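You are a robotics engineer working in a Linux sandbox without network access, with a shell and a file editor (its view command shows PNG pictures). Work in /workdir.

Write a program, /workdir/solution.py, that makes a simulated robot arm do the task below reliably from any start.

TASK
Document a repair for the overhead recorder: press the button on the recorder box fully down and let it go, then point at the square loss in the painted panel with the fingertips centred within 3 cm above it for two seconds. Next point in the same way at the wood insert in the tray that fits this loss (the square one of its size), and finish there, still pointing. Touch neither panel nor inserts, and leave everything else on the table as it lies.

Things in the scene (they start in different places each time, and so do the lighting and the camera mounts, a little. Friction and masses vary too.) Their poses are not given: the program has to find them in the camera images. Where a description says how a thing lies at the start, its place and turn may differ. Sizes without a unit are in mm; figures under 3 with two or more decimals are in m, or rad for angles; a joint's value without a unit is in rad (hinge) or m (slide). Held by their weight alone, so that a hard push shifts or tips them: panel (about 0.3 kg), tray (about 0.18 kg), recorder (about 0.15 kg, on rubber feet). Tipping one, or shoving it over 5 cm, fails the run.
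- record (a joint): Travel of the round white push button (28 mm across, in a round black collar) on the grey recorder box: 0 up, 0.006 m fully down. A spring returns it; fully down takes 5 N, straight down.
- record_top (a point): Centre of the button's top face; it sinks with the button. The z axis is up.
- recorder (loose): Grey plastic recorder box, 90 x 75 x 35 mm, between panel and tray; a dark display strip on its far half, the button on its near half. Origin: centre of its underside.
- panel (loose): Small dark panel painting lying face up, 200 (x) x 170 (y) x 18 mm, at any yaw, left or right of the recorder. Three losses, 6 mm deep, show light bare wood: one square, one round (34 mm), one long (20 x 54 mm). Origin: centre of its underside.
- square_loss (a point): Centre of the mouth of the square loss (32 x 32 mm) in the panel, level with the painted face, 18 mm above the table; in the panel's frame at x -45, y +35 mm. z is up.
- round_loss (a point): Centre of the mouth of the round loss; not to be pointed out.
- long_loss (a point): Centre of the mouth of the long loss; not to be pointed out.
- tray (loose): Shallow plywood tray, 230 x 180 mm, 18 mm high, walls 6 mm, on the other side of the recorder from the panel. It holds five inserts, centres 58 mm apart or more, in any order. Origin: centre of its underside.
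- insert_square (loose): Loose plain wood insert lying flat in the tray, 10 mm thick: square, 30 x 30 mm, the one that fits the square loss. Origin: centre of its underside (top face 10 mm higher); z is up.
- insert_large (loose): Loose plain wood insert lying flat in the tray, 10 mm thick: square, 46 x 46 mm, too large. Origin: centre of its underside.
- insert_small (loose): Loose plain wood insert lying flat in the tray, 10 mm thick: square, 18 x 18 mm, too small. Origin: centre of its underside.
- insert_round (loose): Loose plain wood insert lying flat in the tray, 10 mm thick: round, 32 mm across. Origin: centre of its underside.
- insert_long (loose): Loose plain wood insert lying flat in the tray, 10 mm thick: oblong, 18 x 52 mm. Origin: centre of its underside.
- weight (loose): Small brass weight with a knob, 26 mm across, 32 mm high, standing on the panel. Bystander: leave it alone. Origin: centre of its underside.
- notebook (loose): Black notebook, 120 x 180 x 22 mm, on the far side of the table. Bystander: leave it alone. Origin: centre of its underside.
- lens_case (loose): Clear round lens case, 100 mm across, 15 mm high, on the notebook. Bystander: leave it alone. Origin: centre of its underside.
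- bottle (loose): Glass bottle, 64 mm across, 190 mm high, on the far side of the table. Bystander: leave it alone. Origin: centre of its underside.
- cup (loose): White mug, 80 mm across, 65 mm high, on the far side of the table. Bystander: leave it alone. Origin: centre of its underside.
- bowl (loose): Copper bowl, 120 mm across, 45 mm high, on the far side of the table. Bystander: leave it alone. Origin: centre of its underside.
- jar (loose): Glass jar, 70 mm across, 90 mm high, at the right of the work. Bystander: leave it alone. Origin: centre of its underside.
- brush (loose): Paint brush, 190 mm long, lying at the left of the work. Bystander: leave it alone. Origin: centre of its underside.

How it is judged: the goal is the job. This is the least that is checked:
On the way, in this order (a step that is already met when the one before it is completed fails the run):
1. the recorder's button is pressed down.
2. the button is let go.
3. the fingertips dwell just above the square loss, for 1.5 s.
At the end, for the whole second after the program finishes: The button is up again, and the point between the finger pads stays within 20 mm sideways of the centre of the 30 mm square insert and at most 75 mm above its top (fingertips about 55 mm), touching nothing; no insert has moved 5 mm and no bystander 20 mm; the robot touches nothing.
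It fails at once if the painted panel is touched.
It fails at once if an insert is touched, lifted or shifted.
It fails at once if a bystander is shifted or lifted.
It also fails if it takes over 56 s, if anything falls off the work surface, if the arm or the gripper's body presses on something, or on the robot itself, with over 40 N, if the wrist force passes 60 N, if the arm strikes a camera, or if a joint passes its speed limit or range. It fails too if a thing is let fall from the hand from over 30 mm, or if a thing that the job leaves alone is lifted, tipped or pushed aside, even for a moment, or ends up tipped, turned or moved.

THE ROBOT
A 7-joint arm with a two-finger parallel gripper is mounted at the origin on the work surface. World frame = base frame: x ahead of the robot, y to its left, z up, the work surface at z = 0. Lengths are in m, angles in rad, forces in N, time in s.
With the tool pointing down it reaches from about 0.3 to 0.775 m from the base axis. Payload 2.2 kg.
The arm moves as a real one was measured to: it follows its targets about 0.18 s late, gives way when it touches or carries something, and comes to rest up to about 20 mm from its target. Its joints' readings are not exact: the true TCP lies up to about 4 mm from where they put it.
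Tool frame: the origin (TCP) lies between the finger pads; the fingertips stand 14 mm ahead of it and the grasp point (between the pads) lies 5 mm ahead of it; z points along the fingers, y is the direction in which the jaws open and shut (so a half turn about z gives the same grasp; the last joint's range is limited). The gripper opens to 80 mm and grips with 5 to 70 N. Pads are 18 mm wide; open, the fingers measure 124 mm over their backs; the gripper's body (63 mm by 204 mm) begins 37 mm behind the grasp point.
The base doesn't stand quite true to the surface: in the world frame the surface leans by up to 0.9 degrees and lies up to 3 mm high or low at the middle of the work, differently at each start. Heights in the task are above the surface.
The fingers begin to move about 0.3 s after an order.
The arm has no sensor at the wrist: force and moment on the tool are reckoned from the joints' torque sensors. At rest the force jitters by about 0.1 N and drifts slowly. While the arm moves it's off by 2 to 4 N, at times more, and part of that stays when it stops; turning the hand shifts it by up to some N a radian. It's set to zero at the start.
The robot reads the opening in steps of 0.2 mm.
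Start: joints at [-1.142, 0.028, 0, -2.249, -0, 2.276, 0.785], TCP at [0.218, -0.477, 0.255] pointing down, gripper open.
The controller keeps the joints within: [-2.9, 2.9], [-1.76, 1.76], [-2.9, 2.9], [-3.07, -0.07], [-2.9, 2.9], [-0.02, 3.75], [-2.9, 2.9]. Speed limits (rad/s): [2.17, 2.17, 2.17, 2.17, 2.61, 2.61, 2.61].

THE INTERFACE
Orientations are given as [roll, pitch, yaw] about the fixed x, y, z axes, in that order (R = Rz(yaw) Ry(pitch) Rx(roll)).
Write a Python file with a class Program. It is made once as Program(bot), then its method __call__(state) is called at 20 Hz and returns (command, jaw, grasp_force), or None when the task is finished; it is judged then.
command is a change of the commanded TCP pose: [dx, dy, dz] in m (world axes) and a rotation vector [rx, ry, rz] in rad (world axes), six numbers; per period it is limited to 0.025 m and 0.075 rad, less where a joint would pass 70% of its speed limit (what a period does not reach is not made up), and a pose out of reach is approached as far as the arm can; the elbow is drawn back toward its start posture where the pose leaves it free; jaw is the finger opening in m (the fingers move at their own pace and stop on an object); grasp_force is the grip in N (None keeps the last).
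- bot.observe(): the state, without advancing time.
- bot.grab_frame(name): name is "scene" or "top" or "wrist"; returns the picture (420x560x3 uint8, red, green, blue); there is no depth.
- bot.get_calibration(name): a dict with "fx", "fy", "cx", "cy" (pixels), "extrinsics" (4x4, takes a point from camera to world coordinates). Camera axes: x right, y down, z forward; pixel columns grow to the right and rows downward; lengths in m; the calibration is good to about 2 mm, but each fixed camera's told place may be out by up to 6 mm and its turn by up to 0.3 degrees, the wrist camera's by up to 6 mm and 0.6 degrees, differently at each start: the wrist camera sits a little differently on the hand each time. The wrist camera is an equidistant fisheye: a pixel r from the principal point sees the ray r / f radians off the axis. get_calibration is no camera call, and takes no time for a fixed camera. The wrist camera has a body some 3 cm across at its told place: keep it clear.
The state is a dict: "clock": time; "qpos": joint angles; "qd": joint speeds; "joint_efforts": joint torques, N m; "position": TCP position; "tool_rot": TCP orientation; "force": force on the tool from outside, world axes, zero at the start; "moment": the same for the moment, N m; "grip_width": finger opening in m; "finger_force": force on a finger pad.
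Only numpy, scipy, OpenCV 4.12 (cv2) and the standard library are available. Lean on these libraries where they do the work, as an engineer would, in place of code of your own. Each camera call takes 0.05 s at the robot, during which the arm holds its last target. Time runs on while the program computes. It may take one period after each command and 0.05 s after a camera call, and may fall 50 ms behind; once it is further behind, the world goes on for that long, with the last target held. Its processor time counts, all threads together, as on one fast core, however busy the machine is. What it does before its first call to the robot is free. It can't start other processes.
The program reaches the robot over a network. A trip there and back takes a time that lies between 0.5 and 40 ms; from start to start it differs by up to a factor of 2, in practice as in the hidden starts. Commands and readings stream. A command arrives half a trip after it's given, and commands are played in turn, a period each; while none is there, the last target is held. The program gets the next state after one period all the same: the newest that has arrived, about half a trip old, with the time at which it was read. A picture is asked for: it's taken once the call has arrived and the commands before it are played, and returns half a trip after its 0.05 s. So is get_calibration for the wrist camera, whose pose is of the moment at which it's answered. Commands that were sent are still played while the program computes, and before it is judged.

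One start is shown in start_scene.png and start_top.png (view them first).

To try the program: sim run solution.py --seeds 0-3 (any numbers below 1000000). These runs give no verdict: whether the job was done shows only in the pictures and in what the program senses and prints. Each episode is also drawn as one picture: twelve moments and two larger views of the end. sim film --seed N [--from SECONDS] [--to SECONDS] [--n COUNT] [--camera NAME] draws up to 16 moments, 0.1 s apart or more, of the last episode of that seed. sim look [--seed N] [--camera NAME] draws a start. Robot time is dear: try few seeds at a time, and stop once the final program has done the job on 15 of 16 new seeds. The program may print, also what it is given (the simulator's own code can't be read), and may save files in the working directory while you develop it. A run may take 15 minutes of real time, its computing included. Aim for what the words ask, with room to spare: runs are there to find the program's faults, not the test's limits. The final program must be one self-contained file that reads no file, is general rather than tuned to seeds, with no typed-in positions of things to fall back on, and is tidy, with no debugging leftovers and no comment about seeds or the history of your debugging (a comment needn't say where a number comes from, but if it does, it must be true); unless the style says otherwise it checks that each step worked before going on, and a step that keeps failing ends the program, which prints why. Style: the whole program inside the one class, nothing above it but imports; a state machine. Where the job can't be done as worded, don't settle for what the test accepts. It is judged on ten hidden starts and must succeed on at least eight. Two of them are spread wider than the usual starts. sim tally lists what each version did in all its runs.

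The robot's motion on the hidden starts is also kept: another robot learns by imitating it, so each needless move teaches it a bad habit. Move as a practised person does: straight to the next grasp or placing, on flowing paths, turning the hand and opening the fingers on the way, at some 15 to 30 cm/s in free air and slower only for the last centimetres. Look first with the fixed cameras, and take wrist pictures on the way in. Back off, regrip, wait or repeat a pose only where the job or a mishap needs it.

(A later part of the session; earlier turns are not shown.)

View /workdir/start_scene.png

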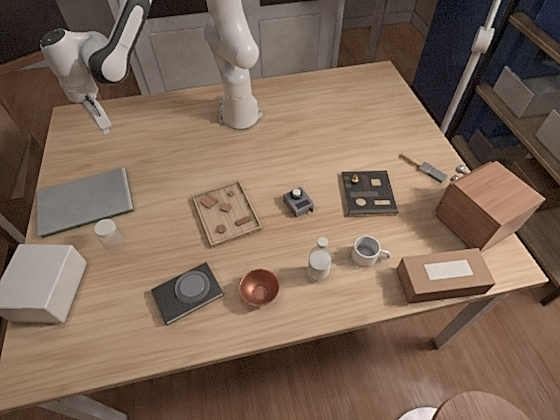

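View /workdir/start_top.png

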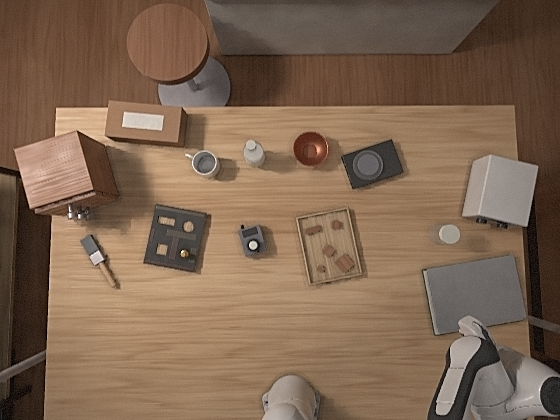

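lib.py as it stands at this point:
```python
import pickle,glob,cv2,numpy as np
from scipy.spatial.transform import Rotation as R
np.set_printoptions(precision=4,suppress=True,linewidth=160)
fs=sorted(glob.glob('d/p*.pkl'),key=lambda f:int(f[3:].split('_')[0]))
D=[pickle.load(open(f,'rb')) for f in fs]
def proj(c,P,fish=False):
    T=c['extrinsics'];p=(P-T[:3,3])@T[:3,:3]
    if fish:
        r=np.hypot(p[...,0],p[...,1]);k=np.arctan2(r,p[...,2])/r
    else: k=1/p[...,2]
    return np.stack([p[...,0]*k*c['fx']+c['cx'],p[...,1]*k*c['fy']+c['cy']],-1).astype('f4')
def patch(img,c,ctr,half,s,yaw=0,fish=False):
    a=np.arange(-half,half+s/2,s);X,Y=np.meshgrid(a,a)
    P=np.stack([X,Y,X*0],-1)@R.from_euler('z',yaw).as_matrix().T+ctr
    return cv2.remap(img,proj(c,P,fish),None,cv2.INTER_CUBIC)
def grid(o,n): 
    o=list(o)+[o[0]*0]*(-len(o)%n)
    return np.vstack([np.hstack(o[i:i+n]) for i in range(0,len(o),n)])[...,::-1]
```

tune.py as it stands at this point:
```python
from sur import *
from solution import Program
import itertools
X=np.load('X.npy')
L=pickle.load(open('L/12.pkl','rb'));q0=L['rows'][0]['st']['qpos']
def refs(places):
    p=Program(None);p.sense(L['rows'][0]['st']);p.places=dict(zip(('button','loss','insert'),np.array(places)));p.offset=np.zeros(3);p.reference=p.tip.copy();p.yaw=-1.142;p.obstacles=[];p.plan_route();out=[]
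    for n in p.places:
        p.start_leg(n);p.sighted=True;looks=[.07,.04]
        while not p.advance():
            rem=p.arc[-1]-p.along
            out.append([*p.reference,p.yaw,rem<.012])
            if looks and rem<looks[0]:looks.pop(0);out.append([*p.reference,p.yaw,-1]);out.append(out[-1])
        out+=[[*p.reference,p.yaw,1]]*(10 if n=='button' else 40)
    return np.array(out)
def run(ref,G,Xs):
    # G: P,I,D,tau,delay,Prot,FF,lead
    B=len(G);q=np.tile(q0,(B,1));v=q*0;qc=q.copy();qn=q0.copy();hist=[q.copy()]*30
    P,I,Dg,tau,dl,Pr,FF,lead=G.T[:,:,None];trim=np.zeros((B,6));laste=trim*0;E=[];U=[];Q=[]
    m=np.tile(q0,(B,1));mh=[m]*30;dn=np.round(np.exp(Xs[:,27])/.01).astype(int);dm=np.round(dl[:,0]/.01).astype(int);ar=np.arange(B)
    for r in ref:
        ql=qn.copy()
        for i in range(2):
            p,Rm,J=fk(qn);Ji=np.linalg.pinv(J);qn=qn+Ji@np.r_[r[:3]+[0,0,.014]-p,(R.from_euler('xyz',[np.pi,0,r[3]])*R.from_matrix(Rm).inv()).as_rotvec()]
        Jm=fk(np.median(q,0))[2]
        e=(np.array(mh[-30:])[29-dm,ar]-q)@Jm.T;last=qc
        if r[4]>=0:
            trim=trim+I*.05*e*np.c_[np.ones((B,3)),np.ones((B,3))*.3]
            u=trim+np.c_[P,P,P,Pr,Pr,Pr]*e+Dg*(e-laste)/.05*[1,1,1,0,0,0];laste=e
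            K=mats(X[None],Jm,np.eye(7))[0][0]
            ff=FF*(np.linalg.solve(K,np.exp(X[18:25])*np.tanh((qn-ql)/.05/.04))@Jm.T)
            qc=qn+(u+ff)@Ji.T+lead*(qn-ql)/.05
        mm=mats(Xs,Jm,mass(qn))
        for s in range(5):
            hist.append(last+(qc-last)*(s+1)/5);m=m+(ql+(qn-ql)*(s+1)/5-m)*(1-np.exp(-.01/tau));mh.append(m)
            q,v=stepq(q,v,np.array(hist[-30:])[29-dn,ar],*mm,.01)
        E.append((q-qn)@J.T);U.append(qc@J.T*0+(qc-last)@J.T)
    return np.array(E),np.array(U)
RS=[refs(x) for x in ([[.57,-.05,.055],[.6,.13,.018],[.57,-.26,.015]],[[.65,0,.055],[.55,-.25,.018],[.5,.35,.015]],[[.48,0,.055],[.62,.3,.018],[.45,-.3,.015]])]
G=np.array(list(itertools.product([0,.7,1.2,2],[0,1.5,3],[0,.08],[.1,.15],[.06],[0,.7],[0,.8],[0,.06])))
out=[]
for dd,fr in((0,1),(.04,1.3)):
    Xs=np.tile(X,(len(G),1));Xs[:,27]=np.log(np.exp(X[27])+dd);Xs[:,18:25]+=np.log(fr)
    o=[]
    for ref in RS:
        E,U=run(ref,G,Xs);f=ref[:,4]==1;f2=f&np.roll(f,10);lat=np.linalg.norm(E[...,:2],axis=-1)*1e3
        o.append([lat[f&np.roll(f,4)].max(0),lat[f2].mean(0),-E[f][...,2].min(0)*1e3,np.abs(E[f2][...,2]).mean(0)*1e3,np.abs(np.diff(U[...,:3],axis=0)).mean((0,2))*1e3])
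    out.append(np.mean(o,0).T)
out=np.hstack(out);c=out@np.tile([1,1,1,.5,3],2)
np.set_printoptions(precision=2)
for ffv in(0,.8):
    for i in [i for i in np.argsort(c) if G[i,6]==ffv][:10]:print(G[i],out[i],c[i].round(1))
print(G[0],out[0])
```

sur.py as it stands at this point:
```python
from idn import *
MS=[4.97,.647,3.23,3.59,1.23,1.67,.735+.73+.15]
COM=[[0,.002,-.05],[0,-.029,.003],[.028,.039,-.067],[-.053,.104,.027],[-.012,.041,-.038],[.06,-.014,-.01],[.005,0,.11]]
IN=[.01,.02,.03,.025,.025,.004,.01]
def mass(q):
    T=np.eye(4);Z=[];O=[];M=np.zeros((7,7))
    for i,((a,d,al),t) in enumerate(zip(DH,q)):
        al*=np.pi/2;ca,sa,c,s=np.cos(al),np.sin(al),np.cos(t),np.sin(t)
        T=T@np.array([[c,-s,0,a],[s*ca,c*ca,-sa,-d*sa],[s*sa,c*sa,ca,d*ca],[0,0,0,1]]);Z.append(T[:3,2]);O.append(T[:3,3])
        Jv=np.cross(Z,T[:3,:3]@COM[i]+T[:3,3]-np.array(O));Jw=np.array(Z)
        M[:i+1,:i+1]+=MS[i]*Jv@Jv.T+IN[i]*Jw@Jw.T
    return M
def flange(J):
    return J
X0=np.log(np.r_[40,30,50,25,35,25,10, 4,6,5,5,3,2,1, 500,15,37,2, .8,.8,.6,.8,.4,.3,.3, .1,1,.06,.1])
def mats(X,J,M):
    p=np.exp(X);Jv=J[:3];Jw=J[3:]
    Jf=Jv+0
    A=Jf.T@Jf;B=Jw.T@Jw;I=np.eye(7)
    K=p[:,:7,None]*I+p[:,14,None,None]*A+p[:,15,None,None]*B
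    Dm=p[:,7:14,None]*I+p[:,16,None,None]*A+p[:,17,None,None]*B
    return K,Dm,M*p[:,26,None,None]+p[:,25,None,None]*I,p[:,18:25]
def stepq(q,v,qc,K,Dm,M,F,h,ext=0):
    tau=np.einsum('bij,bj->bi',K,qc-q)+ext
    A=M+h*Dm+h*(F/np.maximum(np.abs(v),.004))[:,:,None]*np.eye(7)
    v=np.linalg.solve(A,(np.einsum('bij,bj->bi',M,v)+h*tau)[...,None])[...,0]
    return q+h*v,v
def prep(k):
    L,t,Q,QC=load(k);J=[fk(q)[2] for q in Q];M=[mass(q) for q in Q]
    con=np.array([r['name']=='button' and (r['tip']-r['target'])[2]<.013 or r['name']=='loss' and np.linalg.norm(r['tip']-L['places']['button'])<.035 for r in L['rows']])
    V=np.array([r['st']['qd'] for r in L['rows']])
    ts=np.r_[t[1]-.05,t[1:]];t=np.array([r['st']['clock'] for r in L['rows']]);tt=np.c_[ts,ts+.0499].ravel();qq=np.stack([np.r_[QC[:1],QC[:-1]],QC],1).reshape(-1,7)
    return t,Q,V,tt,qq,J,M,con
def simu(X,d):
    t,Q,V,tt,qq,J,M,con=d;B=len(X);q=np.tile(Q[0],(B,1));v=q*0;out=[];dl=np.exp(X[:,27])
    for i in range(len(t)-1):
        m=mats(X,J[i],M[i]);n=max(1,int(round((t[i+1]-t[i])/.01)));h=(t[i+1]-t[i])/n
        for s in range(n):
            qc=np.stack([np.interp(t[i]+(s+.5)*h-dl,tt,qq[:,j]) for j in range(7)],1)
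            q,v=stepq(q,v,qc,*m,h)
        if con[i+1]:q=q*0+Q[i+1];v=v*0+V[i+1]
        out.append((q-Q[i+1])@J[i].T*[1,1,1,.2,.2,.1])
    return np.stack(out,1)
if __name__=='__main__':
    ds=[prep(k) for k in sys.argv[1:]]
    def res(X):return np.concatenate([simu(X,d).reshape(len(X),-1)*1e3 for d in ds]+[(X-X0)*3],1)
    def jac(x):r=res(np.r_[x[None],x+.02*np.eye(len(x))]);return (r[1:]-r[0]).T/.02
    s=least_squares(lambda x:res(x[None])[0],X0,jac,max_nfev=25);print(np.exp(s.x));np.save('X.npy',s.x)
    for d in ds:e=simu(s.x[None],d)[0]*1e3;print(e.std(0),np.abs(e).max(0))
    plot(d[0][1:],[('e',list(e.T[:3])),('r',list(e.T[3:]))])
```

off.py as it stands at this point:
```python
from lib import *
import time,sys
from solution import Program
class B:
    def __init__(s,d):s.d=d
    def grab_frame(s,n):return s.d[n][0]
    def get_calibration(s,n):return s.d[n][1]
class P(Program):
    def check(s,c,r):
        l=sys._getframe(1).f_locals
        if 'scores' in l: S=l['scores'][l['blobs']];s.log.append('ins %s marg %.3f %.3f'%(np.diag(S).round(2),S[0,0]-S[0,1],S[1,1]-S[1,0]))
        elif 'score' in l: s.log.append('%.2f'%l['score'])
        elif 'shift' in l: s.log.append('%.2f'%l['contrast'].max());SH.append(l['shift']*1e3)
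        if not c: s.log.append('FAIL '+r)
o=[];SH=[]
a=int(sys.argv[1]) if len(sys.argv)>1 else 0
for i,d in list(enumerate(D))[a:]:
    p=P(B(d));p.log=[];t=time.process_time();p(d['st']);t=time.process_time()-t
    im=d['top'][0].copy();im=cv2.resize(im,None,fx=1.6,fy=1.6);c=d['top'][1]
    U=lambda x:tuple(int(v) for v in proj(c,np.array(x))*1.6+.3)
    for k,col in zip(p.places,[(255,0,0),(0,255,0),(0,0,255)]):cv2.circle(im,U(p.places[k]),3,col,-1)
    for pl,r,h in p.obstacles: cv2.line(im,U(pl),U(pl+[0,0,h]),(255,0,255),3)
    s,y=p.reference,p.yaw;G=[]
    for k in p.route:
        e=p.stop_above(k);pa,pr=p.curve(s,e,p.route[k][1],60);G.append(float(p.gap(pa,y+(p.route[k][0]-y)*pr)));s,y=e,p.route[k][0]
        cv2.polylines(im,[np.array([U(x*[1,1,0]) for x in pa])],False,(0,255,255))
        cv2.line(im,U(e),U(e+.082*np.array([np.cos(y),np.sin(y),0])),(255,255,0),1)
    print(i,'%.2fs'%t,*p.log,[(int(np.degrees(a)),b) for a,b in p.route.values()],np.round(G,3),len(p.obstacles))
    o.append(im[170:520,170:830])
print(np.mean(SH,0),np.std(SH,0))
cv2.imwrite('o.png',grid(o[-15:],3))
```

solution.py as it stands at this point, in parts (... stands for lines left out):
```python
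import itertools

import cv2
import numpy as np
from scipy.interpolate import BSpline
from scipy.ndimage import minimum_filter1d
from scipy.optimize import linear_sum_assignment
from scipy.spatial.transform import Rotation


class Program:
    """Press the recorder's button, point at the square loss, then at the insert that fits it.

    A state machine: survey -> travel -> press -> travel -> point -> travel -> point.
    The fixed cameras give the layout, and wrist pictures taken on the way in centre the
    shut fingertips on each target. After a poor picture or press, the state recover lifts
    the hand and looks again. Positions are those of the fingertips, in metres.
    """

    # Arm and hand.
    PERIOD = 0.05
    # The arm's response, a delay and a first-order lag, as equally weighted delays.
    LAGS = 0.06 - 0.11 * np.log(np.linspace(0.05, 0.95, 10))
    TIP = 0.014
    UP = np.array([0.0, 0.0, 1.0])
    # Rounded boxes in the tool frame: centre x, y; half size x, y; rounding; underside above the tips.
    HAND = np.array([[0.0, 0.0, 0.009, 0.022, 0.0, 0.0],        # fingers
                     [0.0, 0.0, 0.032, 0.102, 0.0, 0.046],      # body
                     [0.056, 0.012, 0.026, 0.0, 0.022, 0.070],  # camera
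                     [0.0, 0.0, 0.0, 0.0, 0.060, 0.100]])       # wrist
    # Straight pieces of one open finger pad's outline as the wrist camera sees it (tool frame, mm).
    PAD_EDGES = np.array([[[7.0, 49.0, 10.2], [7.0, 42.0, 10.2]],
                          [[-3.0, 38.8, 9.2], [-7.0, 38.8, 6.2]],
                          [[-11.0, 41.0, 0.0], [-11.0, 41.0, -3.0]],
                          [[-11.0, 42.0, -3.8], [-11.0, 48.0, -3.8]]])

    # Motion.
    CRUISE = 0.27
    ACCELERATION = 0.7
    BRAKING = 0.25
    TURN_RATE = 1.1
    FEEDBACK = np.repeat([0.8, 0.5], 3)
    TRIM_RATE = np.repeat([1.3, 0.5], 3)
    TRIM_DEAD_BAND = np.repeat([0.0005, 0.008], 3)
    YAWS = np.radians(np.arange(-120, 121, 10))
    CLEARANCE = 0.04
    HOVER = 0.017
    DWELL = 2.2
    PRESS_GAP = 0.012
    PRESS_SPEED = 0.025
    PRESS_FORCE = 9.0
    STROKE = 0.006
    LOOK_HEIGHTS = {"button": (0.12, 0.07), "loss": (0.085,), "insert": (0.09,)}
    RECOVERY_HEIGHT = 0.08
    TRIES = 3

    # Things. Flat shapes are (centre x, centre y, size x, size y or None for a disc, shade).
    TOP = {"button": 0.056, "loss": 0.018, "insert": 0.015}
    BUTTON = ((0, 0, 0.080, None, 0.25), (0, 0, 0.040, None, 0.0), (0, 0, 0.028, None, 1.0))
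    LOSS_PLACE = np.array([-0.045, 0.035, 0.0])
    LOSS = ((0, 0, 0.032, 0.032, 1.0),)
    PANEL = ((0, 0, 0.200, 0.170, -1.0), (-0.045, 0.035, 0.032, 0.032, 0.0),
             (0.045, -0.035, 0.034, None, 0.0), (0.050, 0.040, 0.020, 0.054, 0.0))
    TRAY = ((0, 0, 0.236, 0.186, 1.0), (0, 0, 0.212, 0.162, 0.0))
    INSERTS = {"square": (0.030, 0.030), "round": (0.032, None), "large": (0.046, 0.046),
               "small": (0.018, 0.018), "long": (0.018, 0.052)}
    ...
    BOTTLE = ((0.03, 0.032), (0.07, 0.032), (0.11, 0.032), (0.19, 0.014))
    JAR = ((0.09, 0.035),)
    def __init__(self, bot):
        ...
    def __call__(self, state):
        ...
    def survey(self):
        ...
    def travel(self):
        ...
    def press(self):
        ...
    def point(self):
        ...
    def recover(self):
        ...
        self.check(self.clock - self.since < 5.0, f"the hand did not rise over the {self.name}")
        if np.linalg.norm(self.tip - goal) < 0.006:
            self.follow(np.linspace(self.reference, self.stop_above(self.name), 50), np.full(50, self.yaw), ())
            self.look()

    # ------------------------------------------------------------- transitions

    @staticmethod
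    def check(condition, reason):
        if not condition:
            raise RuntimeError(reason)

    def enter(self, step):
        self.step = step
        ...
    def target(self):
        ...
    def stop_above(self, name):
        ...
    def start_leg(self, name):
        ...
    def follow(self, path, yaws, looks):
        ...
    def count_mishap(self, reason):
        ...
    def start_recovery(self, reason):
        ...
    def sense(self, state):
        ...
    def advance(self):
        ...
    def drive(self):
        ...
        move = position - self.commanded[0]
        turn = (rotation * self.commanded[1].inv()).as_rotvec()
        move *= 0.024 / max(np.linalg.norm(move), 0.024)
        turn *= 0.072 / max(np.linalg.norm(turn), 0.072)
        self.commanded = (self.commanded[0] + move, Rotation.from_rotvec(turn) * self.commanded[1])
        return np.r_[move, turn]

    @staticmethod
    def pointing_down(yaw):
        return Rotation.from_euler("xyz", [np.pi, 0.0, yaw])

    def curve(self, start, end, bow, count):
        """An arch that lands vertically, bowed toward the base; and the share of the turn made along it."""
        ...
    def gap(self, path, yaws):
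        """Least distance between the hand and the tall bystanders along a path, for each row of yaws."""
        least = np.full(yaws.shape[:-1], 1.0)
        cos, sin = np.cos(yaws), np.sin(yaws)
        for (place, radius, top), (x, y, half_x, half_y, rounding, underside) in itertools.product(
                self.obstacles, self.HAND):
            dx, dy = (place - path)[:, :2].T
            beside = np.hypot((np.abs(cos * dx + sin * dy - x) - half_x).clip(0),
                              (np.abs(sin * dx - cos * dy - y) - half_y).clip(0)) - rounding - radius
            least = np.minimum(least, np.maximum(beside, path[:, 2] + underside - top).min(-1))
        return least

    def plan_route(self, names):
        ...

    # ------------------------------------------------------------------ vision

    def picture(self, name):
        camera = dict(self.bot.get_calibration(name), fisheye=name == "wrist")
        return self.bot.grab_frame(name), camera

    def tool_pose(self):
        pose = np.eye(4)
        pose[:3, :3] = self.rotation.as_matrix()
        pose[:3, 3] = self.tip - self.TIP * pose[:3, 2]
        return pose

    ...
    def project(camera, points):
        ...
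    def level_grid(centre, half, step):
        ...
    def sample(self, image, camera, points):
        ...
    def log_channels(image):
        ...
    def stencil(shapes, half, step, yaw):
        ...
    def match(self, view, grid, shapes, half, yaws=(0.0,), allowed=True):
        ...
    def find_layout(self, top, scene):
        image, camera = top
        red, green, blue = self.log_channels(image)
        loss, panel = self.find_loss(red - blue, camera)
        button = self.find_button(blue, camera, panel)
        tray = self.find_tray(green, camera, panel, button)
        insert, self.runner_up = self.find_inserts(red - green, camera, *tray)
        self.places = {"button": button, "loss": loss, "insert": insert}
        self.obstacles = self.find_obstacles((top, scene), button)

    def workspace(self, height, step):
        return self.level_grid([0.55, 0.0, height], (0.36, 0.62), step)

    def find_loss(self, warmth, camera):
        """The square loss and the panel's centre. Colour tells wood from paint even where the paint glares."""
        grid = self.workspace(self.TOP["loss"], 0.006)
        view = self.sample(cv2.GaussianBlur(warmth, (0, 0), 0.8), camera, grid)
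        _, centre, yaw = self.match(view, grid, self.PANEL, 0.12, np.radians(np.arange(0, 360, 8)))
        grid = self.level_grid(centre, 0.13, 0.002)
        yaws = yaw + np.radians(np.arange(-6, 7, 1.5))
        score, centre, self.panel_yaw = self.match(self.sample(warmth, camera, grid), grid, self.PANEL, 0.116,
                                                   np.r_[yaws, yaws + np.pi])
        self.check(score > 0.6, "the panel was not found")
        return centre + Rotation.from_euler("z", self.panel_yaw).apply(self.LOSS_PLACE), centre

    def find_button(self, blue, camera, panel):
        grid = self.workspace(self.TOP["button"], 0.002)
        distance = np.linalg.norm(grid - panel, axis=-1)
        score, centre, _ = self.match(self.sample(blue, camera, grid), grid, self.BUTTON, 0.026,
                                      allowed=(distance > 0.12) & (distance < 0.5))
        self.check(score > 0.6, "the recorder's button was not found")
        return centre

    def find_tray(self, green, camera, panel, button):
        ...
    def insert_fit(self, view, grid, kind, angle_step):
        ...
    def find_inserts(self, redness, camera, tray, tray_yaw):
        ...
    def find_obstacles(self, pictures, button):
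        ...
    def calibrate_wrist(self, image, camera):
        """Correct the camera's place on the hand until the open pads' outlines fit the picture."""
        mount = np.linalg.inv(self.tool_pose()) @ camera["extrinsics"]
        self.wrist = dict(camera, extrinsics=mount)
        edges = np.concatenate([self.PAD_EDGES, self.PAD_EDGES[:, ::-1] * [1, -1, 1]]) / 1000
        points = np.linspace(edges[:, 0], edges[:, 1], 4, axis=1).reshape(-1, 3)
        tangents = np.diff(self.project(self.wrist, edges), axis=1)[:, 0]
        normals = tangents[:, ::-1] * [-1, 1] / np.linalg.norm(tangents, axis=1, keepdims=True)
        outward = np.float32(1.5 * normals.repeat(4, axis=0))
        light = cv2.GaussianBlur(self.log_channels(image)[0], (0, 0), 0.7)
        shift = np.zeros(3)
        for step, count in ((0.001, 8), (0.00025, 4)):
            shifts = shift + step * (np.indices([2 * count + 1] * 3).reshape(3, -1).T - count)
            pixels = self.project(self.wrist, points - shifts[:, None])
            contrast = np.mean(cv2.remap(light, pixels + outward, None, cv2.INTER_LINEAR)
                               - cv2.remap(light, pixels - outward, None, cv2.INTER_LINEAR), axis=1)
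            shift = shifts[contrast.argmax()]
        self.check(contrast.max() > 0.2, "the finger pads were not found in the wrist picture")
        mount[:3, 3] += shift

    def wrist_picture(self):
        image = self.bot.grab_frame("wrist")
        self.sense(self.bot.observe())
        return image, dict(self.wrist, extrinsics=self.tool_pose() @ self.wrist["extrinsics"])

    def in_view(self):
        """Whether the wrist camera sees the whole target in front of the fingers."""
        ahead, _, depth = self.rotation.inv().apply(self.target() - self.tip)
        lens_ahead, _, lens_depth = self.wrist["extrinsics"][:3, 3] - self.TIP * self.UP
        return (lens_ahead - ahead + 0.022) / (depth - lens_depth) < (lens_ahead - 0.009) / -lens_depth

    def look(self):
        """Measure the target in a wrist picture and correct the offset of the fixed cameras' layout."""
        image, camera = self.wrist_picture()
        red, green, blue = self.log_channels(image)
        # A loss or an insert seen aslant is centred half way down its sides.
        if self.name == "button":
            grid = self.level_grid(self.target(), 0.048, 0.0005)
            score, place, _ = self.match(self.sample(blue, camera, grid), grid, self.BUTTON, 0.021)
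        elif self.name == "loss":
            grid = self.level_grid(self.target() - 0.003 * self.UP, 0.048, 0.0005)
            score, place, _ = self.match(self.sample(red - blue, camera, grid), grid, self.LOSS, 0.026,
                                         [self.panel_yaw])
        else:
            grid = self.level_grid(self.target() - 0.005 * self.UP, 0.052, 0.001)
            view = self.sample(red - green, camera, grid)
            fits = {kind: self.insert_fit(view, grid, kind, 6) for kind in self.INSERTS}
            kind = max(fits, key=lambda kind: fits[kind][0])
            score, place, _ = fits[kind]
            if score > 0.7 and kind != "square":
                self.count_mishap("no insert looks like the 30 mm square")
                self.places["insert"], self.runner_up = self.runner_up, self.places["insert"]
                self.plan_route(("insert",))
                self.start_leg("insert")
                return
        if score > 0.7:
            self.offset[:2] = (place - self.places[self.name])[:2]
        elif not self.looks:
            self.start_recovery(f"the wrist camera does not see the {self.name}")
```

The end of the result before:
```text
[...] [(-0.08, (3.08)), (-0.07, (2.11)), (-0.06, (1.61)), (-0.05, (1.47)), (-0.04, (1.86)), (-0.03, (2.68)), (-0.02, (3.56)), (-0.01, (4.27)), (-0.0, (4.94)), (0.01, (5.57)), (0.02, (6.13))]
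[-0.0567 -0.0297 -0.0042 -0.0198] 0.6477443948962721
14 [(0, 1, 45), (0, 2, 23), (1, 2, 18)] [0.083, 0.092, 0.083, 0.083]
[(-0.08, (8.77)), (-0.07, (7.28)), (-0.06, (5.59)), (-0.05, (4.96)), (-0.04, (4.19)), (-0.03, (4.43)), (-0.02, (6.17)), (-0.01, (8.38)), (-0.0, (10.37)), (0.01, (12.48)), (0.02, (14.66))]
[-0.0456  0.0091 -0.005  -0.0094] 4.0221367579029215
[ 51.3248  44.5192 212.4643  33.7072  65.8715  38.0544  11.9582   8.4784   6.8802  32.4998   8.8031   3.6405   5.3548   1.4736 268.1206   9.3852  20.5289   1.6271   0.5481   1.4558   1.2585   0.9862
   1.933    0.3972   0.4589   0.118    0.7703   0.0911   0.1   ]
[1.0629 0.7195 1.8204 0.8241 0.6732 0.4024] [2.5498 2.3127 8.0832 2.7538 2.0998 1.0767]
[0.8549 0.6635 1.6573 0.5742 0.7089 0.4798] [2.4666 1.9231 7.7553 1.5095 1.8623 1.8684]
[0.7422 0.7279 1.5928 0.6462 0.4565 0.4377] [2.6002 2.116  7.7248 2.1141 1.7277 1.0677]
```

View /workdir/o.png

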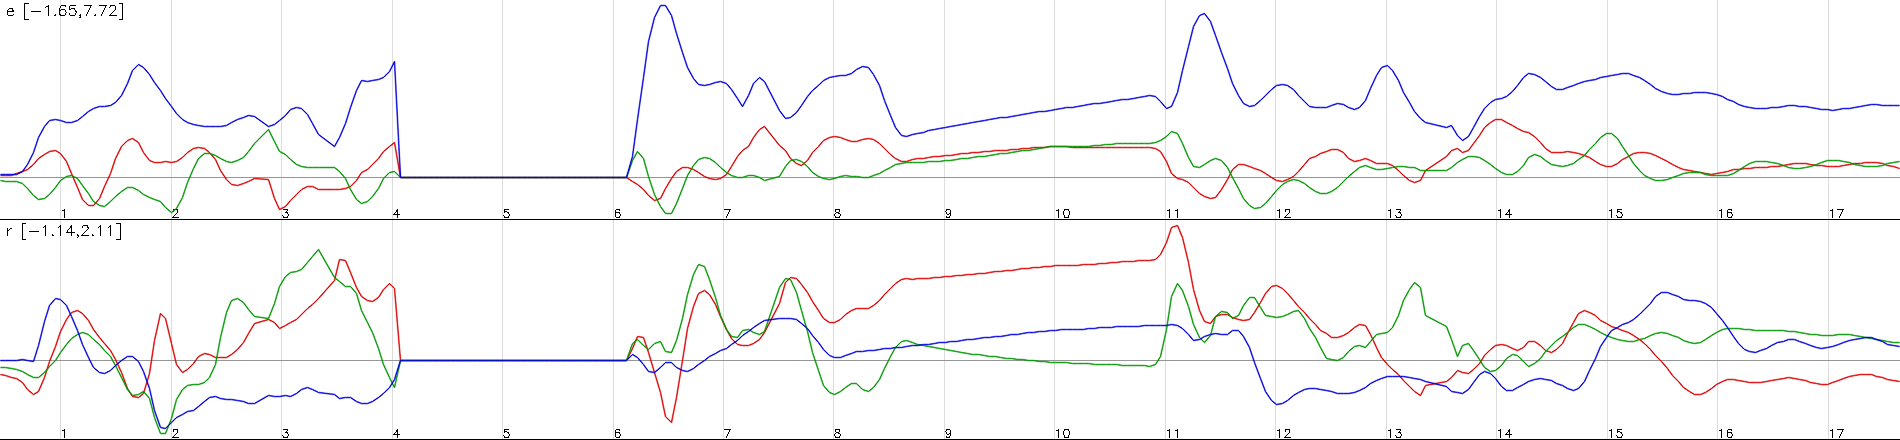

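```bash
cd /workdir; sed -i 's/q,v=stepq(q,v,qc,\*m,h)/q,v=stepq(q,v,qc,*m,h,-np.exp(X[:,28:29])*10*J[i][2])/' sur.py; OMP_NUM_THREADS=1 python3 sur.py 12 13 14
python3 - <<'E'
s=open('tune.py').read()
s=s.replace("*mm,.01)","*mm,.01,-np.exp(Xs[:,28:29])*10*J[2])")
s=s.replace("p.plan_route()","p.plan_route(list(p.places))").replace("p.start_leg(n);p.sighted=True;looks=[.07,.04]","p.start_leg(n);looks=[.11,.035] if n=='button' else [.05]")
s=s.replace("[0,.7,1.2,2],[0,1.5,3],[0,.08],[.1,.15],[.06],[0,.7],[0,.8],[0,.06]","[0,.25,.5,.8],[0,.7,1.4],[0,.05,.1],[.1,.14],[.06,.1],[0,.5],[0,.8],[0,.06]").replace("((0,1),(.04,1.3))","((-.015,.85),(.02,1.2))")
s=s.replace("c=out@np.tile([1,1,1,.5,3],2)","c=out@np.tile([1,1,.7,1,4],2)")
s+="\nfor i,g in enumerate(G):\n    if np.allclose(g,[.8,1.4,0,.1,.06,.5,0,0]):print(g,out[i])\n"
open('tune.py','w').write(s)
E
OMP_NUM_THREADS=1 python3 tune.py
cat > pf.py <<'E'
from lib import *
from solution import Program
p=Program(None)
W=((-0.045,-0.044,0.026,None,0.0),)
for d in D:
    im,c=d['top'];c=dict(c,fisheye=False);r,g,b=p.log_channels(im);f=np.float32(im);o=[]
    for F in (r,r-b,f[...,0]-f[...,2],2*r-b):
      for shapes in (p.PANEL,p.PANEL+W):
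        grid=p.workspace(.018,.006);_,ce,y=p.match(p.sample(cv2.GaussianBlur(F,(0,0),.8),c,grid),grid,shapes,.12,np.radians(np.arange(0,360,8)))
        grid=p.level_grid(ce,.13,.002);v=p.sample(F,c,grid);ys=y+np.radians(np.arange(-6,7,1.5))
        a=sorted([p.match(v,grid,shapes,.116,ys+k) for k in(0,np.pi)],key=lambda x:-x[0])
        o.append('%3d %.2f %.3f'%(np.degrees(a[0][2])%360,a[0][0],a[0][0]-a[1][0]))
    print(' | '.join(o))
E
python3 pf.py
```

```text
[ 47.4563  30.3801 200.4003  21.2419  87.8549  31.1598  13.2712   6.8951   6.0328  27.6856   4.9573   3.374    3.9199   1.7279 333.3172  19.5513  28.1526   3.0923   0.5321   1.0032   1.2634   1.0773
   2.7919   0.5361   0.5527   0.0429   0.9039   0.0961   0.1897]
[0.9993 0.6908 0.5735 0.8986 0.6964 0.4342] [2.8308 2.7177 1.795  2.7879 2.7031 1.0086]
[0.8111 0.6769 0.4384 0.6803 0.7735 0.4038] [2.3061 1.9981 1.6403 2.0682 2.9122 1.0334]
[0.6293 0.7805 0.4461 0.7452 0.6594 0.48  ] [2.3016 2.668  1.3986 2.1524 2.742  1.0954]
[0.5  0.7  0.   0.1  0.06 0.5  0.   0.06] [6.19 2.01 0.43 0.88 0.45 5.   1.8  0.78 0.95 0.49] 21.4
[0.5  0.7  0.   0.1  0.06 0.   0.   0.06] [5.89 2.08 0.7  0.81 0.45 4.97 1.9  1.23 0.94 0.49] 21.7
[0.5  1.4  0.   0.1  0.06 0.5  0.   0.06] [6.81 1.78 0.43 0.77 0.46 5.08 1.97 1.27 0.61 0.5 ] 22.1
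[0.5 0.7 0.  0.1 0.1 0.5 0.  0. ] [4.72 1.39 1.13 0.53 0.42 6.16 2.63 2.21 0.81 0.46] 22.1
[0.5  0.7  0.   0.14 0.06 0.5  0.   0.  ] [5.22 1.44 0.9  0.65 0.42 5.85 2.6  1.95 0.84 0.46] 22.1
[0.5  0.7  0.   0.14 0.06 0.   0.   0.  ] [4.97 1.55 1.22 0.64 0.42 5.72 2.52 2.23 0.89 0.45] 22.2
[0.5  1.4  0.   0.1  0.06 0.   0.   0.06] [6.38 1.86 0.73 0.68 0.46 5.02 2.13 1.77 0.64 0.5 ] 22.3
[0.5 0.7 0.  0.1 0.1 0.  0.  0. ] [4.68 1.5  1.46 0.55 0.41 6.05 2.55 2.55 0.87 0.45] 22.5
[0.25 1.4  0.   0.1  0.06 0.   0.   0.06] [6.89 1.92 0.26 1.25 0.41 6.3  2.35 1.17 0.65 0.43] 23.7
[0.25 1.4  0.   0.1  0.06 0.5  0.   0.06] [6.93 1.89 0.3  1.36 0.41 6.52 2.17 1.14 0.66 0.43] 23.9
[0.5 0.7 0.  0.1 0.1 0.  0.8 0. ] [4.28 1.59 1.24 0.69 0.51 4.1  1.8  2.11 0.71 0.55] 19.7
[0.5 0.7 0.  0.1 0.1 0.5 0.8 0. ] [4.51 1.6  1.   0.74 0.52 4.26 1.8  2.08 0.7  0.55] 20.0
[0.5  0.7  0.   0.14 0.06 0.   0.8  0.  ] [4.89 1.62 1.13 0.83 0.52 3.94 1.74 1.97 0.72 0.55] 20.1
[0.5  0.7  0.   0.14 0.06 0.5  0.8  0.  ] [5.15 1.62 0.93 0.89 0.52 4.12 1.74 1.93 0.74 0.55] 20.5
[0.5  1.4  0.   0.1  0.06 0.   0.8  0.06] [6.47 1.95 0.13 1.48 0.56 3.35 1.36 0.62 0.86 0.6 ] 20.6
[0.5  0.7  0.   0.1  0.06 0.   0.8  0.06] [5.8  2.43 1.26 0.92 0.55 3.39 1.34 1.2  0.77 0.58] 20.9
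[0.25 0.7  0.   0.14 0.06 0.   0.8  0.  ] [4.96 2.12 1.22 0.86 0.49 4.14 1.94 2.19 0.7  0.5 ] 21.0
[0.5 1.4 0.  0.1 0.1 0.  0.8 0. ] [4.68 1.29 0.84 0.93 0.52 4.96 1.85 2.53 0.71 0.56] 21.1
[0.5 1.4 0.  0.1 0.1 0.5 0.8 0. ] [4.89 1.27 0.53 1.   0.52 5.08 1.82 2.46 0.68 0.56] 21.2
[0.25 0.7  0.   0.14 0.06 0.5  0.8  0.  ] [5.03 2.14 1.   0.89 0.49 4.3  1.95 2.17 0.7  0.5 ] 21.2
[0.   0.   0.   0.1  0.06 0.   0.   0.  ] [ 8.5   4.87  2.61  1.35  0.35 10.71  6.9   0.8   0.46  0.35]
[0.8  1.4  0.   0.1  0.06 0.5  0.   0.  ] [5.67 3.01 5.38 1.61 0.57 9.02 4.56 8.82 2.7  0.68]
185 0.89 0.078 | 185 0.89 0.064 | 185 0.83 0.001 | 185 0.85 0.014 | 185 0.91 0.041 | 185 0.91 0.036 | 185 0.91 0.064 | 185 0.92 0.053
161 0.91 0.067 | 161 0.90 0.036 | 337 0.83 0.009 | 337 0.83 0.006 | 161 0.91 0.026 | 161 0.90 0.012 | 161 0.92 0.049 | 161 0.91 0.024
209 0.92 0.043 | 208 0.94 0.048 |  29 0.86 0.020 | 208 0.87 0.002 | 209 0.91 0.007 | 208 0.93 0.021 | 209 0.93 0.024 | 208 0.95 0.034
213 0.92 0.048 | 213 0.93 0.050 | 213 0.88 0.001 | 213 0.90 0.014 | 213 0.92 0.019 | 213 0.93 0.027 | 213 0.93 0.034 | 213 0.95 0.039
 29 0.94 0.057 |  29 0.93 0.039 | 209 0.84 0.007 |  29 0.85 0.011 |  29 0.93 0.021 |  29 0.93 0.017 |  29 0.94 0.040 |  29 0.94 0.030
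283 0.89 0.064 | 283 0.88 0.043 | 283 0.81 0.009 | 284 0.82 0.020 | 283 0.89 0.036 | 283 0.89 0.030 | 283 0.90 0.053 | 283 0.90 0.040
261 0.92 0.050 | 261 0.94 0.053 | 261 0.84 0.008 | 261 0.86 0.026 | 261 0.91 0.019 | 261 0.93 0.029 | 261 0.93 0.036 | 261 0.94 0.043
104 0.90 0.071 | 104 0.90 0.057 | 104 0.84 0.004 | 104 0.86 0.023 | 104 0.92 0.032 | 104 0.92 0.035 | 104 0.93 0.056 | 104 0.93 0.051
315 0.91 0.051 | 315 0.89 0.030 | 134 0.85 0.004 | 315 0.87 0.011 | 315 0.92 0.022 | 315 0.91 0.014 | 315 0.93 0.039 | 315 0.92 0.027
 99 0.89 0.045 |  99 0.90 0.048 | 280 0.84 0.007 | 100 0.85 0.004 | 100 0.90 0.015 |  99 0.91 0.024 |  99 0.91 0.031 |  99 0.92 0.038
190 0.89 0.055 | 190 0.89 0.041 | 190 0.83 0.002 | 190 0.84 0.009 | 190 0.91 0.028 | 190 0.91 0.024 | 190 0.92 0.041 | 190 0.92 0.033
233 0.87 0.042 | 233 0.88 0.045 |  54 0.86 0.007 | 233 0.88 0.012 | 233 0.89 0.015 | 233 0.91 0.025 | 233 0.90 0.030 | 233 0.92 0.038
185 0.89 0.078 | 185 0.89 0.064 | 185 0.83 0.001 | 185 0.85 0.014 | 185 0.91 0.041 | 185 0.91 0.036 | 185 0.91 0.064 | 185 0.92 0.053
185 0.89 0.078 | 185 0.89 0.064 | 185 0.83 0.001 | 185 0.85 0.014 | 185 0.91 0.041 | 185 0.91 0.036 | 185 0.91 0.064 | 185 0.92 0.053
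161 0.91 0.067 | 161 0.90 0.036 | 337 0.83 0.009 | 337 0.83 0.006 | 161 0.91 0.026 | 161 0.90 0.012 | 161 0.92 0.049 | 161 0.91 0.024
```

```bash
cd /workdir; python3 - <<'E'
s=open('solution.py').read()
def between(a,b,new):
    global s
    i=s.index(a);j=s.index(b,i) if b else len(s);s=s[:i]+new+s[j:]
def rep(a,b):
    global s
    assert s.count(a)==1,a
    s=s.replace(a,b)
rep("0.06 - 0.11 * np.log","0.09 - 0.11 * np.log")
rep("np.repeat([0.8, 0.5], 3)","np.repeat([0.5, 0.3], 3)")
rep("np.repeat([1.3, 0.5], 3)","np.repeat([0.9, 0.3], 3)")
rep("    TIP = 0.014\n","    CAMERA_TIME = 0.05\n    TIP = 0.014\n")
rep("import Rotation\n","import Rotation, Slerp\n")
between("    LOSS_PLACE","    TRAY =",'''    LOSSES = {"square": (-0.045, 0.035, 0.032, 0.032), "round": (0.045, -0.035, 0.034, None),
              "long": (0.050, 0.040, 0.020, 0.054)}
    PANEL = ((0, 0, 0.200, 0.170, -1.0), *((*loss, 0.0) for loss in LOSSES.values()))
''')
between("        loss, panel = self.find_loss","        self.obstacles",'''        panel, loss, round_loss = self.find_losses(2 * red - blue, camera)
        button = self.find_button(blue, camera, panel)
        tray = self.find_tray(green, camera, panel, button)
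        insert, round_insert = self.find_inserts(red - green, camera, *tray)
        self.places = {"button": button, "loss": loss, "insert": insert}
        self.lookalikes = {"loss": round_loss, "insert": round_insert}
''')
between("    def find_loss(","    def find_button",'''    def loss_fit(self, view, grid, kind, yaw):
        length, width = self.LOSSES[kind][2:]
        return self.match(view, grid, ((0, 0, length, width, 1.0),), max(length, width or 0) / 2 + 0.009, [yaw])

    def find_losses(self, wood, camera):
        """The panel's centre and the places of its square and its round loss."""
        grid = self.workspace(self.TOP["loss"], 0.006)
        view = self.sample(cv2.GaussianBlur(wood, (0, 0), 0.8), camera, grid)
        _, centre, yaw = self.match(view, grid, self.PANEL, 0.12, np.radians(np.arange(0, 360, 8)))
        grid = self.level_grid(centre, 0.13, 0.002)
        score, centre, self.panel_yaw = self.match(self.sample(wood, camera, grid), grid, self.PANEL, 0.116,
                                                   yaw + np.radians(np.arange(-7.5, 8, 1.5)))
        self.check(score > 0.6, "the panel was not found")
        # The panel looks much the same half a turn round: the shapes of the single losses decide.
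        ways = []
        for yaw in (self.panel_yaw, self.panel_yaw + np.pi):
            turn = Rotation.from_euler("z", yaw)
            patches = {kind: self.level_grid(centre + turn.apply([*loss[:2], 0]), 0.042, 0.001)
                       for kind, loss in self.LOSSES.items()}
            ways.append([self.loss_fit(self.sample(wood, camera, patch), patch, kind, yaw)
                         for kind, patch in patches.items()])
        square, disc, _ = max(ways, key=lambda fits: sum(fit[0] for fit in fits))
        return centre, square[1], disc[1]

''')
between("    def wrist_picture","    def in_view",'''    def wrist_picture(self):
        """A picture and the camera's pose for it: between the states read before and after the call."""
        clock, tip, rotation = self.clock, self.tip, self.rotation
        image = self.bot.grab_frame("wrist")
        self.sense(self.bot.observe())
        share = max(1.0 - self.CAMERA_TIME / max(self.clock - clock, 1e-6), 0.0)
        pose = self.tool_pose(tip + share * (self.tip - tip),
                              Slerp([0, 1], Rotation.concatenate([rotation, self.rotation]))(share))
        return image, dict(self.wrist, extrinsics=pose @ self.wrist["extrinsics"])

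''')
between("    def tool_pose","    @staticmethod",'''    def tool_pose(self, tip, rotation):
        pose = np.eye(4)
        pose[:3, :3] = rotation.as_matrix()
        pose[:3, 3] = tip - self.TIP * pose[:3, 2]
        return pose

''')
rep("inv(self.tool_pose())","inv(self.tool_pose(self.tip, self.rotation))")
between("        # A loss or an insert seen",None,'''        # A loss or an insert seen aslant is centred half way down its sides.
        if self.name == "button":
            grid = self.level_grid(self.target(), 0.045, 0.0005)
            view = self.sample(np.float32(image[..., 2]), camera, grid)
            fits = [self.match(view, grid, self.BUTTON[-1:], 0.019)]
        elif self.name == "loss":
            grid = self.level_grid(self.target() - 0.003 * self.UP, 0.048, 0.0005)
            view = self.sample(red - blue, camera, grid)
            fits = [self.loss_fit(view, grid, kind, self.panel_yaw) for kind in ("square", "round")]
        else:
            grid = self.level_grid(self.target() - 0.005 * self.UP, 0.052, 0.001)
            view = self.sample(red - green, camera, grid)
            fits = [self.insert_fit(view, grid, kind, 7.5) for kind in ("square", "round")]
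        best = int(np.argmax([fit[0] for fit in fits]))
        score, place, _ = fits[best]
        if score < 0.72:
            if not self.looks:
                self.start_recovery(f"the wrist camera does not see the {self.name}")
        elif best == 0:
            self.offset[:2] = (place - self.places[self.name])[:2]
        else:
            self.count_mishap(f"no {self.name} looks square")
            self.places[self.name], self.lookalikes[self.name] = self.lookalikes[self.name], self.places[self.name]
            self.plan_route(("loss", "insert") if self.name == "loss" else ("insert",))
            self.start_leg(self.name)
''')
open('solution.py','w').write(s)
t=open('tail.txt').read()
t=t.replace("t0=t0,","t0=t0,T1=s.tool_pose(s.tip,s.rotation),")
open('tail.txt','w').write(t)
t=open('off.py').read()
t=t.replace("class P(Program):","class P(Program):\n    def loss_fit(s,*a):\n        r=super().loss_fit(*a);s.lf=getattr(s,'lf',[])+[r[0]]\n        if len(s.lf)==6:s.log.append('flip %.2f'%(sum(s.lf[:3])-sum(s.lf[3:])))\n        return r")
open('off.py','w').write(t)
E
OMP_NUM_THREADS=1 python3 off.py;  cat solution.py tail.txt > dbg.py; sim run dbg.py --seeds 1-4
```

```text
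0 0.20s 0.91 flip 0.62 0.85 0.47 ins [0.91 0.92 0.87 0.91 0.91] marg 0.017 0.011 0.69 [(-10, 0.0), (-10, 0.0), (-10, 0.0)] [0.146 0.043 0.043] 2
1 0.18s 0.92 flip 0.47 0.82 0.47 ins [0.91 0.94 0.92 0.86 0.91] marg 0.031 0.019 1.10 [(-29, 0.0), (-29, 0.0), (0, 0.0)] [0.077 0.04  0.04 ] 2
2 0.18s 0.93 flip 0.38 0.88 0.54 ins [0.9  0.95 0.91 0.87 0.91] marg 0.036 0.019 0.68 [(-10, 0.0), (-10, 0.0), (-10, 0.0)] [0.194 0.146 0.087] 2
3 0.18s 0.93 flip 0.40 0.84 0.51 ins [0.91 0.95 0.9  0.85 0.94] marg 0.029 0.025 0.88 [(-10, 0.0), (-10, 0.0), (-10, 0.0)] [0.131 0.063 0.042] 2
4 0.18s 0.94 flip 0.49 0.84 0.51 ins [0.9  0.94 0.9  0.85 0.94] marg 0.033 0.023 0.81 [(-20, 0.0), (-20, 0.0), (-20, 0.0)] [0.131 0.084 0.036] 2
5 0.19s 0.90 flip 0.69 0.82 0.48 ins [0.85 0.96 0.86 0.83 0.84] marg 0.055 0.024 0.82 [(-20, 0.0), (-20, 0.0), (10, 0.0)] [0.051 0.051 0.105] 2
6 0.19s 0.93 flip 0.45 0.87 0.45 ins [0.77 0.85 0.83 0.82 0.8 ] marg 0.071 -0.017 0.87 [(-20, 0.0), (-20, 0.0), (0, 0.0)] [0.203 0.147 0.088] 2
7 0.19s 0.93 flip 0.63 0.81 0.47 ins [0.9  0.95 0.87 0.87 0.91] marg 0.021 0.022 0.86 [(0, 0.0), (0, 0.0), (0, 0.0)] [0.195 0.195 0.198] 2
8 0.18s 0.93 flip 0.56 0.88 0.45 ins [0.85 0.87 0.9  0.76 0.81] marg 0.033 -0.027 1.11 [(-10, 0.0), (-10, 0.0), (-10, 0.0)] [0.057 0.042 0.082] 2
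9 0.18s 0.91 flip 0.42 0.84 0.46 ins [0.84 0.9  0.93 0.8  0.87] marg 0.052 -0.000 0.76 [(-10, 0.0), (-10, 0.0), (0, 0.0)] [0.188 0.103 0.082] 2
10 0.18s 0.92 flip 0.52 0.86 0.40 ins [0.89 0.89 0.86 0.86 0.9 ] marg 0.031 -0.005 0.87 [(0, 0.0), (10, 0.05), (10, 0.1)] [0.111 0.032 0.032] 2
11 0.18s 0.90 flip 0.39 0.88 0.49 ins [0.91 0.92 0.87 0.91 0.87] marg 0.032 0.016 1.00 [(0, 0.0), (10, 0.05), (0, 0.1)] [0.2   0.039 0.037] 2
12 0.18s 0.91 flip 0.62 0.85 0.47 ins [0.91 0.92 0.87 0.91 0.91] marg 0.017 0.011 0.69 [(-10, 0.0), (-10, 0.0), (-10, 0.0)] [0.146 0.043 0.043] 2
13 0.18s 0.91 flip 0.62 0.85 0.47 ins [0.91 0.92 0.87 0.91 0.91] marg 0.017 0.011 0.69 [(-10, 0.0), (-10, 0.0), (-10, 0.0)] [0.146 0.043 0.043] 2
14 0.19s 0.92 flip 0.47 0.82 0.47 ins [0.91 0.94 0.92 0.86 0.91] marg 0.031 0.019 1.12 [(-29, 0.0), (-29, 0.0), (0, 0.0)] [0.077 0.04  0.04 ] 2
[ 0.3333 -0.4     0.3167] [2.2522 2.3661 2.3407]
seed 1: ran (17.27 s, 0.13 s of it while the program computed)
  peaks (forces smoothed over 0.04 s; joint_speed as a share of its limit): {'wrist_N': 12.09, 'joint_speed': 0.33}
  printed:
    0.00 travel button tip [ 217.7 -476.1  239.1] off [0. 0. 0.]
    look button t 2.83 rel [-63. -30. 108.] off [  5.5 -15.5   0. ] miss 0 [0.86] cpu 0.006
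    look button t 3.42 rel [-5. -3. 50.] off [  5.5 -12.5   0. ] miss 0 [0.87] cpu 0.006
    3.67 press button tip [672.5 -79.6  77.9] off [  5.5 -12.5   0. ]
    4.97 travel loss tip [672.9 -80.   49.9] off [  5.5 -12.5  -0.1]
    look loss t 7.06 rel [-1.  6. 65.] off [  2.  -14.5  -0.1] miss 0 [0.93 0.86] cpu 0.007
    7.41 point loss tip [ 595.5 -352.5   47.2] off [  2.  -14.5  -0.1]
    9.86 travel insert tip [ 594.4 -356.2   35.5] off [  2.  -14.5  -0.1]
    look insert t 13.04 rel [-10.  -7.  73.] off [  4.  -10.5  -0.1] miss 0 [0.94 0.88] cpu 0.011
    13.39 point insert tip [506.5 256.   47.1] off [  4.  -10.5  -0.1]
    15.94 None insert tip [511.  261.7  32. ] off [  4.  -10.5  -0.1]
    log 17
seed 2: ran (16.33 s, 0.12 s of it while the program computed)
  peaks (forces smoothed over 0.04 s; joint_speed as a share of its limit): {'wrist_N': 14.21, 'joint_speed': 0.22}
  printed:
    0.00 travel button tip [ 217.7 -476.1  239.1] off [0. 0. 0.]
    look button t 2.68 rel [-41. -57. 111.] off [-5.  -7.5  0. ] miss 0 [0.89] cpu 0.003
    look button t 3.26 rel [-4. -2. 57.] off [-6.  -4.5  0. ] miss 0 [0.89] cpu 0.004
    3.56 press button tip [505.9  21.1  78.9] off [-6.  -4.5  0. ]
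    5.01 travel loss tip [506.   23.   49.6] off [-6.  -4.5 -0.4]
    look loss t 6.93 rel [-2. -5. 66.] off [-7.5 -2.5 -0.4] miss 0 [0.93 0.86] cpu 0.008
    7.28 point loss tip [533.9 258.3  46.3] off [-7.5 -2.5 -0.4]
    9.63 travel insert tip [534.7 260.4  33.7] off [-7.5 -2.5 -0.4]
    look insert t 12.21 rel [-8.  5. 76.] off [-7.5 -3.5 -0.4] miss 0 [0.94 0.87] cpu 0.011
    12.61 point insert tip [ 571.3 -189.3   47.1] off [-7.5 -3.5 -0.4]
    15.01 None insert tip [ 573.8 -192.    31.8] off [-7.5 -3.5 -0.4]
    log 18
seed 3: ran (16.48 s, 0.12 s of it while the program computed)
  peaks (forces smoothed over 0.04 s; joint_speed as a share of its limit): {'wrist_N': 11.63, 'joint_speed': 0.27}
  printed:
    0.00 travel button tip [ 217.7 -476.1  239.1] off [0. 0. 0.]
    look button t 2.67 rel [-57. -41. 108.] off [ 1.  -3.5  0. ] miss 0 [0.85] cpu 0.004
    look button t 3.25 rel [-6. -3. 52.] off [ 1.  -0.5  0. ] miss 0 [0.85] cpu 0.006
    3.50 press button tip [645.1 -88.4  78.4] off [ 1.  -0.5  0. ]
    4.90 travel loss tip [645.6 -88.6  48.6] off [ 1.  -0.5 -1.4]
    look loss t 6.92 rel [ 1.  4. 68.] off [-2.  -0.5 -1.4] miss 0 [0.96 0.88] cpu 0.009
    7.22 point loss tip [ 507.9 -313.    47. ] off [-2.  -0.5 -1.4]
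    9.78 travel insert tip [ 509.6 -317.7   34.4] off [-2.  -0.5 -1.4]
    look insert t 12.36 rel [-12.  -5.  75.] off [ 1.   1.5 -1.4] miss 0 [0.91 0.84] cpu 0.013
    12.76 point insert tip [630.5 120.3  46.9] off [ 1.   1.5 -1.4]
    15.16 None insert tip [635.1 123.2  30.4] off [ 1.   1.5 -1.4]
    log 16
seed 4: ran (16.13 s, 0.12 s of it while the program computed)
  peaks (forces smoothed over 0.04 s; joint_speed as a share of its limit): {'wrist_N': 15.56, 'joint_speed': 0.23}
  printed:
    0.00 travel button tip [ 217.7 -476.1  239.1] off [0. 0. 0.]
    look button t 2.46 rel [-53. -60. 112.] off [ 4.  -1.5  0. ] miss 0 [0.9] cpu 0.007
    look button t 3.02 rel [-4. -1. 58.] off [ 1.5 -0.5  0. ] miss 0 [0.93] cpu 0.004
    3.33 press button tip [495.4 -28.2  79.3] off [ 1.5 -0.5  0. ]
    4.47 travel loss tip [494.7 -26.9  54.5] off [ 1.5 -0.5  4.5]
    look loss t 6.40 rel [-7. -4. 68.] off [ 4.  -0.5  4.5] miss 0 [0.95 0.87] cpu 0.006
    6.75 point loss tip [494.3 213.1  53.1] off [ 4.  -0.5  4.5]
    9.15 travel insert tip [498.  214.8  38.5] off [ 4.  -0.5  4.5]
    look insert t 12.02 rel [-4. 11. 80.] off [ 2.  -2.5  4.5] miss 0 [0.93 0.87] cpu 0.013
    12.42 point insert tip [ 470.2 -329.1   52.1] off [ 2.  -2.5  4.5]
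    14.82 None insert tip [ 471.  -333.7   36.6] off [ 2.  -2.5  4.5]
    log 15
seed 1 drawn, picture: /workdir/pics/film_19_1.png
seed 2 drawn, picture: /workdir/pics/film_19_2.png
seed 3 drawn, picture: /workdir/pics/film_19_3.png
seed 4 drawn, picture: /workdir/pics/film_19_4.png
4 run
```

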